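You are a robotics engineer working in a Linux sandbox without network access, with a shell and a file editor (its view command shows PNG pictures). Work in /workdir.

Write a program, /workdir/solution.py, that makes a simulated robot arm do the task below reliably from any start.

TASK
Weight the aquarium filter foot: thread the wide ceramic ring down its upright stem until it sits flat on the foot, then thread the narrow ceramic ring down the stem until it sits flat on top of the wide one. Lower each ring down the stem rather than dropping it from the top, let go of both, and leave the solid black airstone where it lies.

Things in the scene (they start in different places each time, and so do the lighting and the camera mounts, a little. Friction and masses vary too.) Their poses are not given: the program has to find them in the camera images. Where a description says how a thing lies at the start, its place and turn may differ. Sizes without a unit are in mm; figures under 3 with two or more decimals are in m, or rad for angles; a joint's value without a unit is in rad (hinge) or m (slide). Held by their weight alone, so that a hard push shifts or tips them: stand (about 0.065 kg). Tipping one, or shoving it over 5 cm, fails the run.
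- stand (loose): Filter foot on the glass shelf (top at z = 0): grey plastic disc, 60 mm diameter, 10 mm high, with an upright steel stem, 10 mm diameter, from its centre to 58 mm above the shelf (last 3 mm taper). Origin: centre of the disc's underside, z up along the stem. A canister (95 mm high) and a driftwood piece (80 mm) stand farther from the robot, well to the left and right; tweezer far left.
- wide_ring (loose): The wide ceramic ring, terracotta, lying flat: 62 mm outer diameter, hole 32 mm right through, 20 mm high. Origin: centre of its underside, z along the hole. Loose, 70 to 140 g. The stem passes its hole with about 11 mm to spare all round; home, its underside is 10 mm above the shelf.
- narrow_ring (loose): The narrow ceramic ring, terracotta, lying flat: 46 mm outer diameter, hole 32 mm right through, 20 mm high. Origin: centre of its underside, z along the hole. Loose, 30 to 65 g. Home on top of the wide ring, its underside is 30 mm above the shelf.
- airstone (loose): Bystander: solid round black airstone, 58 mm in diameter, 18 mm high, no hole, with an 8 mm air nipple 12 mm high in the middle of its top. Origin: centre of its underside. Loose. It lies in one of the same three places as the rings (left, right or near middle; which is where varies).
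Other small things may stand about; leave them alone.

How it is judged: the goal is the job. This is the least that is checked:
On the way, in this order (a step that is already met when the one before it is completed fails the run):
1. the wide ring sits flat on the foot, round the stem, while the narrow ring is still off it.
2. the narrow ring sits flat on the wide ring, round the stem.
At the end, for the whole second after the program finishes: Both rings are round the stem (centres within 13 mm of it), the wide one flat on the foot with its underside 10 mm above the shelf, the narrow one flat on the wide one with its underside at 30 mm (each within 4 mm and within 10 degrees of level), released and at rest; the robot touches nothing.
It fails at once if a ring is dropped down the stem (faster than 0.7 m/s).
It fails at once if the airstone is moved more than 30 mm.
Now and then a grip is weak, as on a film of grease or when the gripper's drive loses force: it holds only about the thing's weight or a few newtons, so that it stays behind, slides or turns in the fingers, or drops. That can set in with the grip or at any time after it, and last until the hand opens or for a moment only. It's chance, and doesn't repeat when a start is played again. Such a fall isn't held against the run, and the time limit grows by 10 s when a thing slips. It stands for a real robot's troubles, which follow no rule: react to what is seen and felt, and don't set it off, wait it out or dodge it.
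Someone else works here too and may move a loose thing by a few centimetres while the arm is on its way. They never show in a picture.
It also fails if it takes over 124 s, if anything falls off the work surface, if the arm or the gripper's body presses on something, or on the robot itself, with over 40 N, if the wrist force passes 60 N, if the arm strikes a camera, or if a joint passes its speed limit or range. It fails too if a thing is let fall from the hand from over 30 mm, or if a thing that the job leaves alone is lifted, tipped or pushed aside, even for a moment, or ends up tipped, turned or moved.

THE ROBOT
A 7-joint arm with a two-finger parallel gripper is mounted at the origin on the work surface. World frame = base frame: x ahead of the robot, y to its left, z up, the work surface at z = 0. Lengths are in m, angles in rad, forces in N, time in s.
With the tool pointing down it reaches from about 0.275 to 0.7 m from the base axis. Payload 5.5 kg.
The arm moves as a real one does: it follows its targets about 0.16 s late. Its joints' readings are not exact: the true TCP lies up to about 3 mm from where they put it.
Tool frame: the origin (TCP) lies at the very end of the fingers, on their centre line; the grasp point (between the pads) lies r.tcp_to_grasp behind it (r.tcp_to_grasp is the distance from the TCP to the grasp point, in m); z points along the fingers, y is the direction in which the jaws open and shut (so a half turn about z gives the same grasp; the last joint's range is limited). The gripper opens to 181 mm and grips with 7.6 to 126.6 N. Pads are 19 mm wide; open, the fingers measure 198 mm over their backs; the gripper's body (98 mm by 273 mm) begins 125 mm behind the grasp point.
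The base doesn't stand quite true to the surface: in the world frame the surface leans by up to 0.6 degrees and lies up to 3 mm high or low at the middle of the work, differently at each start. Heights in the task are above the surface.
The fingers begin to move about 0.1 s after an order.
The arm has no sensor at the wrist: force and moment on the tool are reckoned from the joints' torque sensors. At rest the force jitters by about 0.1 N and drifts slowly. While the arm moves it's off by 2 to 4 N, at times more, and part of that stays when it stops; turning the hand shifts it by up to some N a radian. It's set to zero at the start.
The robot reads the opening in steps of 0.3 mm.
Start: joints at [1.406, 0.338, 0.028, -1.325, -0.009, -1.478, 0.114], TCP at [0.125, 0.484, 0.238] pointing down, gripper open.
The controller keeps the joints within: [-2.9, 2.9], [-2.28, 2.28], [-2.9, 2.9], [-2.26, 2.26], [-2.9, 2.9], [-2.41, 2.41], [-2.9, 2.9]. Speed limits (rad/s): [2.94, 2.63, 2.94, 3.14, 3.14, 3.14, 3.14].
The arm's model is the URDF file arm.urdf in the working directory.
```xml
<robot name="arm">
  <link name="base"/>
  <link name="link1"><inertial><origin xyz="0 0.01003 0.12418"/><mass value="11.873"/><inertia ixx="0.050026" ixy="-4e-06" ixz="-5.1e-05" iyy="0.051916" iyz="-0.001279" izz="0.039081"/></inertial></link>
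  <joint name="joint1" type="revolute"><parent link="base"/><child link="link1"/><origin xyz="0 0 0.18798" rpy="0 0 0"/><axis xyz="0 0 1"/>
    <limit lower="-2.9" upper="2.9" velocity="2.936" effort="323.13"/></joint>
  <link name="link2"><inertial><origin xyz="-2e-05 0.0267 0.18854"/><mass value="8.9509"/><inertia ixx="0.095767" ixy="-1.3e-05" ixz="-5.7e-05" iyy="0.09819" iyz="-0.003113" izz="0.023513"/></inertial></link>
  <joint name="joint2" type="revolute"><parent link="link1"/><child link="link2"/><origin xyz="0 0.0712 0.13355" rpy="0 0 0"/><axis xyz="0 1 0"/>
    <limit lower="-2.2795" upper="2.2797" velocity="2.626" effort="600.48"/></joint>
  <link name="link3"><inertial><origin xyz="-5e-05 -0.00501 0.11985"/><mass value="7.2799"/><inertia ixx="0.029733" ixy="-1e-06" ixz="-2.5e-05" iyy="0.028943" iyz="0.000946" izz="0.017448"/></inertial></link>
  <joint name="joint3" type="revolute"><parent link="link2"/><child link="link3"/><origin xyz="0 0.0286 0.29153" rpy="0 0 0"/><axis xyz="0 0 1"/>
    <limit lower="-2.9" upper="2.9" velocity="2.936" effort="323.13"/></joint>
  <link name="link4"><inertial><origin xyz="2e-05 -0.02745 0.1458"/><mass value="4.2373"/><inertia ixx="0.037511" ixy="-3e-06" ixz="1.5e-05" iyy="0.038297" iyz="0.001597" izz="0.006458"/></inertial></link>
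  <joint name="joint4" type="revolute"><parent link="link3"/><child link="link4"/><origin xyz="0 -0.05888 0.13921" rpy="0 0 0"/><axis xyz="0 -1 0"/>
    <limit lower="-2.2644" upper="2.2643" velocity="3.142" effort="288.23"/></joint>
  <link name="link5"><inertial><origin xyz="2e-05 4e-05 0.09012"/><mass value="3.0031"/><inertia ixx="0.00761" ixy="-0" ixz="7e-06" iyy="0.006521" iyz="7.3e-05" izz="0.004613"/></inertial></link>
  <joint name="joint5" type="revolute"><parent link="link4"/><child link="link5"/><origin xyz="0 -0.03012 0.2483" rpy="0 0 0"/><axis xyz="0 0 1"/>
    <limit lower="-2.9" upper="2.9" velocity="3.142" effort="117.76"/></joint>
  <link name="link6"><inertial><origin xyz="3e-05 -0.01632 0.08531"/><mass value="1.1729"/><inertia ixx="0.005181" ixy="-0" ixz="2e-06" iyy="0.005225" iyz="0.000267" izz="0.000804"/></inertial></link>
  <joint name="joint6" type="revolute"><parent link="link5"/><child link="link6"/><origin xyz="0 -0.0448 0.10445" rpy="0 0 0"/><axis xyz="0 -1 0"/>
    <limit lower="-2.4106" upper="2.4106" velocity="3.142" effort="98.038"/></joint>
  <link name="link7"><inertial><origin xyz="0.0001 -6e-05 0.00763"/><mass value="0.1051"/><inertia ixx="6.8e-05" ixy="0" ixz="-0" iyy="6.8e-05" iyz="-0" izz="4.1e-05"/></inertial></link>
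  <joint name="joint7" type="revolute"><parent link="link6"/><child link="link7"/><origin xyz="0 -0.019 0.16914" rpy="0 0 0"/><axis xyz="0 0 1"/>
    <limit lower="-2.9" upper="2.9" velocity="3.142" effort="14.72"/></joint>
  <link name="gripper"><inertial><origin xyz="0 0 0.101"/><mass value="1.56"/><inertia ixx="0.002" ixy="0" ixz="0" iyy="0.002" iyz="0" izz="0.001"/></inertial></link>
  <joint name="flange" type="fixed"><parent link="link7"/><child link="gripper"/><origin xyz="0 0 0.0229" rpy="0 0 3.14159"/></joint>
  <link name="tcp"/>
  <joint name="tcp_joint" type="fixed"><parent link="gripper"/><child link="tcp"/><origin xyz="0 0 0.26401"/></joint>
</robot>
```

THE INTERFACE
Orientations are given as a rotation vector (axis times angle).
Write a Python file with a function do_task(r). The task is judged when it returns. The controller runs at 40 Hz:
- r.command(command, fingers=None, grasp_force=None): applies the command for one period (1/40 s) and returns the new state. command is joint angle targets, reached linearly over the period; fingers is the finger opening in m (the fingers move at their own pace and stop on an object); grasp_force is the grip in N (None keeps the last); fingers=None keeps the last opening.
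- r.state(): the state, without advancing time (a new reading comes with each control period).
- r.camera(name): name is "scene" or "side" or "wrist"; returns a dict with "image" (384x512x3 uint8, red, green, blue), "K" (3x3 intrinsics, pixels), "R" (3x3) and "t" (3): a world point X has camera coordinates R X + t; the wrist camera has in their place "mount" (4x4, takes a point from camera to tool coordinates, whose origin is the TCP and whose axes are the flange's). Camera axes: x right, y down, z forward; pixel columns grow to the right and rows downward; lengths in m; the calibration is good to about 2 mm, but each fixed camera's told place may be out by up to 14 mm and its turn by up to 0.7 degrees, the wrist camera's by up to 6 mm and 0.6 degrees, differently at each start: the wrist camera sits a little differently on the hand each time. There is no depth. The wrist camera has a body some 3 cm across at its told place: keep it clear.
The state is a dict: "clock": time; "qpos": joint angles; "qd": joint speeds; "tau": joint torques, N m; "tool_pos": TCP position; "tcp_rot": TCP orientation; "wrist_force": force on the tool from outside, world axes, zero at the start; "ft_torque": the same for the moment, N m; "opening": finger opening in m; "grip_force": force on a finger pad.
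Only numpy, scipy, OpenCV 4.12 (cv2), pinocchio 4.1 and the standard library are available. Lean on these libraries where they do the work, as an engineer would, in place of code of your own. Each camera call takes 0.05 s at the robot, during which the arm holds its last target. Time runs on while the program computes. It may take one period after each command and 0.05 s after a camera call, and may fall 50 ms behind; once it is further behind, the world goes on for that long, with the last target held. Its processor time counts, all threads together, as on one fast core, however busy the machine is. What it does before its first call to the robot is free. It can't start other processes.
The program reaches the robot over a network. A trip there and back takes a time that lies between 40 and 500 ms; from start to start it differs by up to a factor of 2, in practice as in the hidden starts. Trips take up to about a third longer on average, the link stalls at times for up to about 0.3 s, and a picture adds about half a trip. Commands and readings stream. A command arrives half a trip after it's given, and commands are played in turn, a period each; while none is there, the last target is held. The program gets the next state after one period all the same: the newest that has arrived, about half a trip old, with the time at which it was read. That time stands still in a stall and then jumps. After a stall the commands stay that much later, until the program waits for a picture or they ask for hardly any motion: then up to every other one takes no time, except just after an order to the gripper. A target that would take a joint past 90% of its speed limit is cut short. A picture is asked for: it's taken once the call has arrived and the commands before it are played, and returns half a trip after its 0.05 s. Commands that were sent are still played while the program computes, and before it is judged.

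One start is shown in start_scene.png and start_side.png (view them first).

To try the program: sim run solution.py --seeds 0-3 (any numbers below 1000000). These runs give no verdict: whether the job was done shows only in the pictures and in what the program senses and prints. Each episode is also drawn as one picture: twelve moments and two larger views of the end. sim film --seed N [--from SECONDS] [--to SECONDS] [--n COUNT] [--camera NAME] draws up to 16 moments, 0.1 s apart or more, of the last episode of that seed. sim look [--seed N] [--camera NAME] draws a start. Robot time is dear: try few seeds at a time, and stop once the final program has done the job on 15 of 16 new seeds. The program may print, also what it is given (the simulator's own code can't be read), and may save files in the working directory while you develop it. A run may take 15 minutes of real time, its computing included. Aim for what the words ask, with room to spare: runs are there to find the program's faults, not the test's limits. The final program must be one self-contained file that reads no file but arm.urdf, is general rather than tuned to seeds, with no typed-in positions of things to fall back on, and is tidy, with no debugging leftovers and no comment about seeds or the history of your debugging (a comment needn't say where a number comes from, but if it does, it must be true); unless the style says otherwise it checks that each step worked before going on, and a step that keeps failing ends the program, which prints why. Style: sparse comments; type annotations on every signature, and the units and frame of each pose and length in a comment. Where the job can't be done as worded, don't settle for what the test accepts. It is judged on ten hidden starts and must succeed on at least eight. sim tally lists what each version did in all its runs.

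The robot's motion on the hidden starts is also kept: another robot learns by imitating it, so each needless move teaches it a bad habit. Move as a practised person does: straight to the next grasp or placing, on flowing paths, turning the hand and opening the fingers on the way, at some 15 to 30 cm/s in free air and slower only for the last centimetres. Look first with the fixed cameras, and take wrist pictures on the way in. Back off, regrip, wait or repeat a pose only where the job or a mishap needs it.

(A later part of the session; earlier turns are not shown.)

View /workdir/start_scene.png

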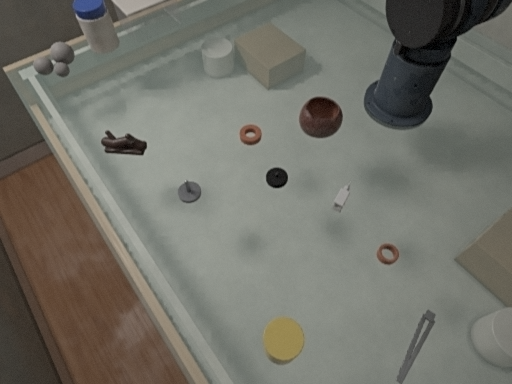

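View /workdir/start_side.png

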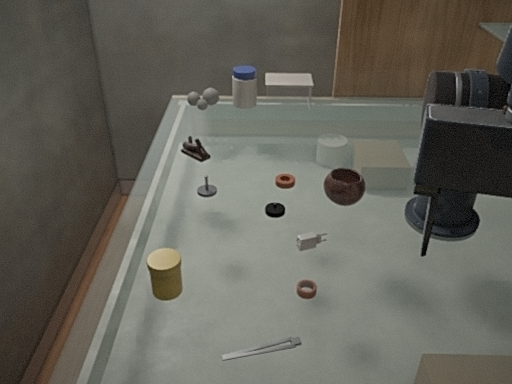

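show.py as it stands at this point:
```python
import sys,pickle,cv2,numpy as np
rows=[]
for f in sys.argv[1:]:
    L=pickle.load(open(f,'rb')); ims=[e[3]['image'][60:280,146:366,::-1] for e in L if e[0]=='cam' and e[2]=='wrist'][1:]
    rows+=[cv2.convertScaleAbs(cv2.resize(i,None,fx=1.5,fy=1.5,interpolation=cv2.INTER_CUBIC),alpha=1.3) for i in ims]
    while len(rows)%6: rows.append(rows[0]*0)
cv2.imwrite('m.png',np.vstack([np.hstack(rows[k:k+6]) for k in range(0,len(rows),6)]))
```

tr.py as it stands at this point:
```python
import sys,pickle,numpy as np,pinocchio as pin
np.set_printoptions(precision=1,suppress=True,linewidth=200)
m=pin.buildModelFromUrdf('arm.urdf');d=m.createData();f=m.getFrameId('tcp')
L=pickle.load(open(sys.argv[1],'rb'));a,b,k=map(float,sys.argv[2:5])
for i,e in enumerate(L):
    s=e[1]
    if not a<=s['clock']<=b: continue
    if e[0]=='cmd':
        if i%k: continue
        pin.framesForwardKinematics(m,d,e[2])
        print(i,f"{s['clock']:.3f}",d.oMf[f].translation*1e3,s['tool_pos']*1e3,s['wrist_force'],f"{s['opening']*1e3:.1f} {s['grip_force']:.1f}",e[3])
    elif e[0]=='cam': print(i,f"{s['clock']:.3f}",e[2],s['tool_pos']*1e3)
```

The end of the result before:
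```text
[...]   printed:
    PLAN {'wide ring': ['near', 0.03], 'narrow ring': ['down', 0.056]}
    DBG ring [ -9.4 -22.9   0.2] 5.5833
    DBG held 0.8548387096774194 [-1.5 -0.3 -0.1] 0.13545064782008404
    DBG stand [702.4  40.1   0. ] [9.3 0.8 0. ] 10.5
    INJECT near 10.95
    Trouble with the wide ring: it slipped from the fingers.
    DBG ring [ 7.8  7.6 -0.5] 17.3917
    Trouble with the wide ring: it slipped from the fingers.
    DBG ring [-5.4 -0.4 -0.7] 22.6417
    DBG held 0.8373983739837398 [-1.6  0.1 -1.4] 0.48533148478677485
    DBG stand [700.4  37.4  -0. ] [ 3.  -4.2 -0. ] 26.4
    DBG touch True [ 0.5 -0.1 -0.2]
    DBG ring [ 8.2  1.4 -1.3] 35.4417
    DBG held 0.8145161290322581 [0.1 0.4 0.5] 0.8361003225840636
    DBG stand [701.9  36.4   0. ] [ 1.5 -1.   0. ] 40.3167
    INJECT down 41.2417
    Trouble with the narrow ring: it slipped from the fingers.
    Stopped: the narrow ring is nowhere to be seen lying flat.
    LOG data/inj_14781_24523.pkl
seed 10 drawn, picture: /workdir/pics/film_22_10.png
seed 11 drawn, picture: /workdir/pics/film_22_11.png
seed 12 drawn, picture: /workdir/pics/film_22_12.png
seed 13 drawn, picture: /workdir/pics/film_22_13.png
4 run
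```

```bash
cd /workdir; python3 show.py data/inj_14767_24521.pkl data/inj_14776_24522.pkl data/inj_14773_24524.pkl data/inj_14781_24523.pkl; sim film --seed 11 --from 35.7 --to 36.8 --n 12 --camera wrist; python3 tr.py data/inj_14776_24522.pkl 36 37 2
```

View /workdir/m.png

```text
picture: /workdir/pics/part_1_11.png
1140 36.042 [ 503.8 -109.1   55.3] [486.8 -47.4  95.3] [-1.6  3.4  0.4] 45.6 10.0 None
1142 36.208 [ 503.8 -109.1   53.9] [492.2 -65.2  95.3] [-0.   2.1  0.1] 45.6 10.0 None
1144 36.258 [ 503.8 -109.1   52.8] [494.4 -72.7  94.9] [-2.3  2.8 -0.4] 45.6 10.0 None
1146 36.308 [ 503.8 -109.1   51.9] [496.7 -80.6  93.9] [-2.5  1.4  0.9] 45.6 10.0 None
1148 36.358 [ 503.8 -109.1   51.2] [498.7 -88.3  92.3] [-1.2  1.8  2.2] 47.7 0.0 None
1150 36.408 [ 503.8 -109.1   50.7] [499.4 -95.2  89.7] [-0.7  0.8  1.6] 48.6 0.0 None
1152 36.442 [ 503.8 -109.1   50.2] [499.3 -98.9  87.3] [-2.   1.1  0.7] 48.6 0.0 None
```

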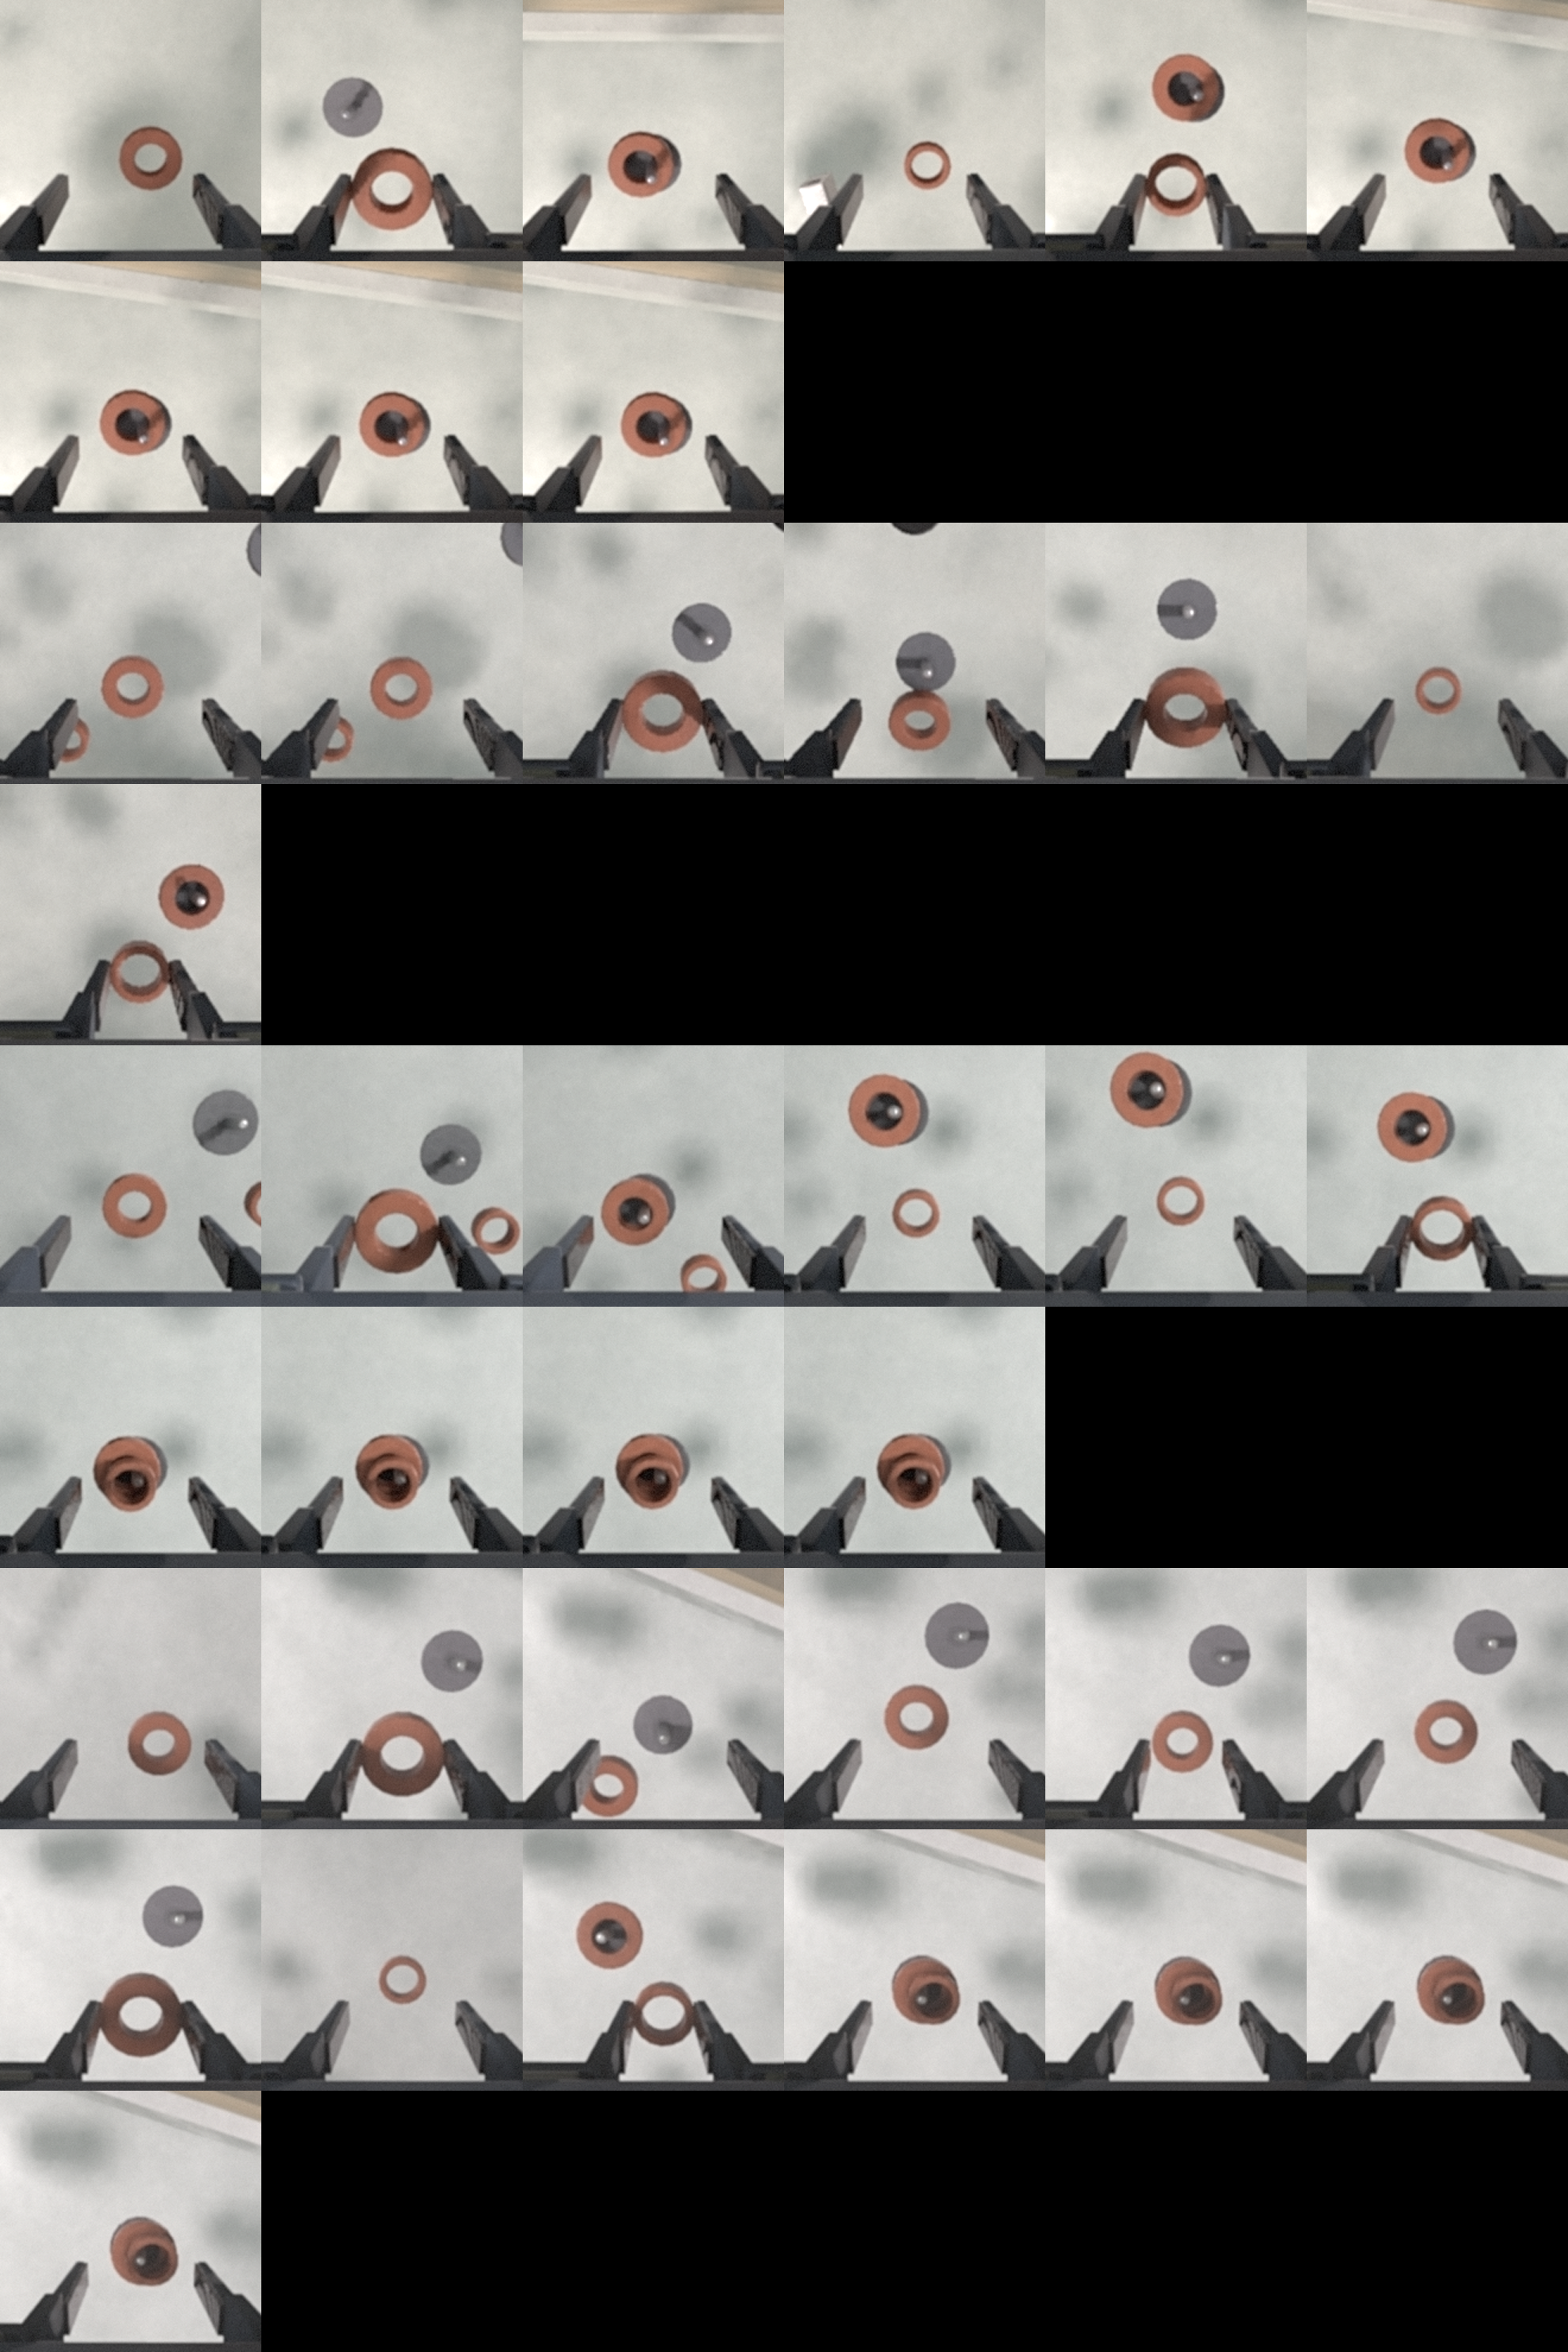

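```bash
cd /workdir; python3 tr.py data/inj_14776_24522.pkl 7.4 8.9 3; echo; python3 tr.py data/inj_14773_24524.pkl 15.4 16.8 3; echo;  python3 tr.py data/inj_14781_24523.pkl 19 20.8 3; python3 -c "
import pickle,cv2,numpy as np
o=[]
for f in ('data/inj_14767_24521.pkl','data/inj_14781_24523.pkl'):
    C=[e[3]['image'][...,::-1] for e in pickle.load(open(f,'rb')) if e[0]=='cam']; o.append(np.hstack(C[-3:]))
cv2.imwrite('m.png',cv2.resize(np.vstack(o),None,fx=1.3,fy=1.3))"
```

View /workdir/m.png

View /workdir/pics/part_1_11.png

```text
180 7.450 [449.5  70.4   5.2] [450.3  70.1   6.7] [-0.8  0.5  2.3] 96.1 0.0 None
183 7.525 [449.5  70.4   5.2] [450.4  70.3   6.1] [-0.5 -0.1  2.3] 91.2 0.0 None
186 7.600 [449.5  70.4   5.2] [450.4  70.5   6. ] [-0.5 -0.4  2.5] 77.5 0.0 None
189 7.675 [449.5  70.4   5.2] [450.3  70.6   5.9] [-0.5 -0.2  2.6] 62.0 0.0 None
192 7.767 [449.5  70.4   5.5] [450.3  70.6   5.9] [-0.1 -1.   5.8] 60.8 9.9 None
195 7.842 [449.5  70.4   7. ] [450.3  70.6   5.9] [ 0.1 -0.8  6.8] 60.8 9.9 None
198 7.900 [449.5  70.4  11.6] [450.2  70.6   5.8] [-0.8  0.   2.6] 60.2 7.2 None
201 7.975 [449.6  70.4  20. ] [449.8  70.5   5.4] [-0.6 -0.3  3. ] 60.2 4.9 None
204 8.050 [449.6  70.4  32.5] [449.5  70.4   5.1] [-0.5 -0.   3.1] 60.5 4.8 None
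207 8.092 [449.7  70.4  48.6] [449.5  70.4   5. ] [-0.2 -0.   3.1] 60.5 4.8 None
210 8.150 [449.9  69.5  65.8] [449.5  70.4   5. ] [-0.2 -0.2  3.1] 60.5 4.8 None
213 8.225 [450.9  66.   80.7] [449.5  70.4   5. ] [-0.1 -0.2  3.1] 60.5 4.8 None
216 8.367 [453.2  58.4  91.6] [449.5  70.4   5. ] [-0.1 -0.2  3.1] 60.5 4.8 None
219 8.442 [456.9  46.2  98.7] [449.2  70.3   5. ] [ 0.7 -0.2  2.4] 60.5 4.8 None
222 8.517 [461.8  29.8 102. ] [445.1  69.1   6. ] [ 1.1  0.8 -0.7] 60.2 4.8 None
225 8.592 [467.4  11.  102.6] [441.9  67.9  11.3] [-2.4  1.5 -2.6] 60.2 4.8 None
228 8.667 [472.7  -6.6 101.8] [443.3  68.   22.4] [-1.3  1.5 -1.3] 55.9 0.0 None
231 8.692 [475.2 -15.3 101.2] [443.9  68.   27. ] [-1.   2.1 -1.7] 55.0 0.0 None
234 8.767 [475.5 -16.1 101.1] [445.2  68.   42.3] [-1.7  1.  -0.9] 54.1 0.0 0.096
237 8.842 [475.1 -15.2 101.1] [447.   68.1  58.3] [-1.1  0.7  2.4] 54.1 0.0 None

462 15.467 [485.2 -20.4   6.9] [484.3 -20.7  15. ] [-0.6  3.5  0.3] 80.0 0.0 None
465 15.542 [485.2 -20.4   6.9] [484.7 -20.1  11.3] [-2.   2.9  1.1] 80.0 0.0 None
468 15.617 [485.2 -20.4   6.9] [485.  -20.2   9. ] [-2.3  4.   1.1] 80.0 0.0 None
471 15.700 [485.2 -20.4   6.9] [485.1 -20.1   7.8] [-2.6  3.8  1.6] 77.5 0.0 None
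474 15.775 [485.2 -20.4   6.9] [485.4 -20.1   7.5] [-3.   3.7  1.4] 64.8 0.0 None
477 15.842 [485.2 -20.4   6.9] [485.5 -20.1   7.5] [-2.9  3.5  1.2] 51.1 0.0 None
480 15.900 [485.2 -20.4   7. ] [485.6 -20.1   7.4] [-3.4  3.8  3.1] 45.0 10.0 None
483 15.975 [485.2 -20.4   7.9] [485.6 -20.1   7.4] [-3.8  4.7  7.4] 45.0 10.0 None
486 16.075 [485.2 -20.4  11.4] [485.5 -20.1   7.3] [-3.8  3.6  0.9] 44.7 5.7 None
489 16.158 [485.2 -20.4  18.5] [485.5 -20.2   7.2] [-3.3  3.6  1.5] 44.7 2.4 None
492 16.233 [485.3 -20.4  29.6] [485.5 -20.2   7.1] [-2.9  3.5  1.5] 44.7 2.4 None
495 16.283 [485.3 -20.4  44.6] [485.4 -20.2   7. ] [-2.6  3.5  1.6] 44.7 2.4 None
498 16.358 [486.3 -20.3  61.8] [485.4 -20.2   7. ] [-2.6  3.4  1.7] 44.7 2.4 None
501 16.442 [489.4 -19.7  77.3] [485.4 -20.3   7. ] [-2.7  3.4  1.6] 44.7 2.4 None
504 16.517 [495.7 -18.7  87.9] [485.4 -20.3   7. ] [-2.7  3.4  1.6] 44.7 2.4 None
507 16.575 [503.2 -17.5  93.2] [484.  -20.4   7.1] [-0.5  2.9 -0.5] 44.7 2.4 None
510 16.642 [509.  -16.6  94.8] [479.1 -20.8   9. ] [-3.2  2.8 -1.6] 44.7 2.4 None
513 16.717 [511.7 -16.1  95. ] [477.2 -21.2  16.7] [-2.2  1.7 -2.1] 44.7 2.3 None

483 19.050 [622.7  69.1   6.5] [622.5  69.6   7.1] [4.  2.1 1.1] 91.2 0.0 None
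486 19.125 [622.7  69.1   6.5] [622.8  69.5   7. ] [4.  1.8 0.8] 77.5 0.0 None
489 19.167 [622.7  69.1   6.5] [622.9  69.5   7. ] [4. 2. 1.] 69.0 0.0 None
492 19.242 [622.7  69.1   6.6] [623.   69.5   7. ] [3.7 2.5 2.1] 61.4 10.0 None
495 19.317 [622.7  69.1   7.6] [623.   69.4   7. ] [3.7 2.7 2.8] 61.4 10.0 None
498 19.400 [622.7  69.1  11. ] [623.   69.4   7. ] [3.5 3.  3.1] 61.4 10.0 None
501 19.475 [622.8  69.1  18.1] [623.   69.4   7. ] [3.6 3.2 3.6] 61.4 10.0 None
504 19.550 [622.8  69.1  29.3] [623.   69.3   7. ] [3.7 3.3 3.8] 61.4 10.0 None
507 19.650 [622.9  69.1  44.2] [623.   69.3   7. ] [3.7 3.5 4.3] 61.4 10.0 None
510 19.725 [623.1  69.   60.8] [623.   69.3   6.9] [ 4.3  4.9 13.8] 61.4 10.0 None
513 19.783 [623.9  68.7  75.7] [623.   69.3   6.8] [ 4.3  5.1 15. ] 61.4 10.0 None
516 19.858 [625.8  68.   86.5] [623.   69.3   6.8] [ 4.3  5.1 15. ] 61.4 10.0 None
519 19.933 [628.5  67.   92.6] [623.   69.3   6.8] [ 4.3  5.1 15. ] 61.4 10.0 None
522 20.008 [630.7  66.1  94.7] [623.   69.3   6.8] [ 4.5  5.1 15. ] 61.4 10.0 None
525 20.083 [631.6  65.8  95. ] [621.9  69.    6.9] [9.  2.2 9.5] 61.4 10.0 None
528 20.158 [631.7  65.8  95. ] [616.4  67.8   8.9] [ 3.2  1.2 -1.3] 61.1 8.1 None
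531 20.225 [631.7  65.8  95. ] [615.3  67.4  16.8] [ 1.   1.8 -3. ] 59.9 9.6 None
534 20.300 [631.7  65.8  95. ] [617.6  67.6  31.4] [ 4.9  3.9 -0.9] 55.3 0.0 None
```

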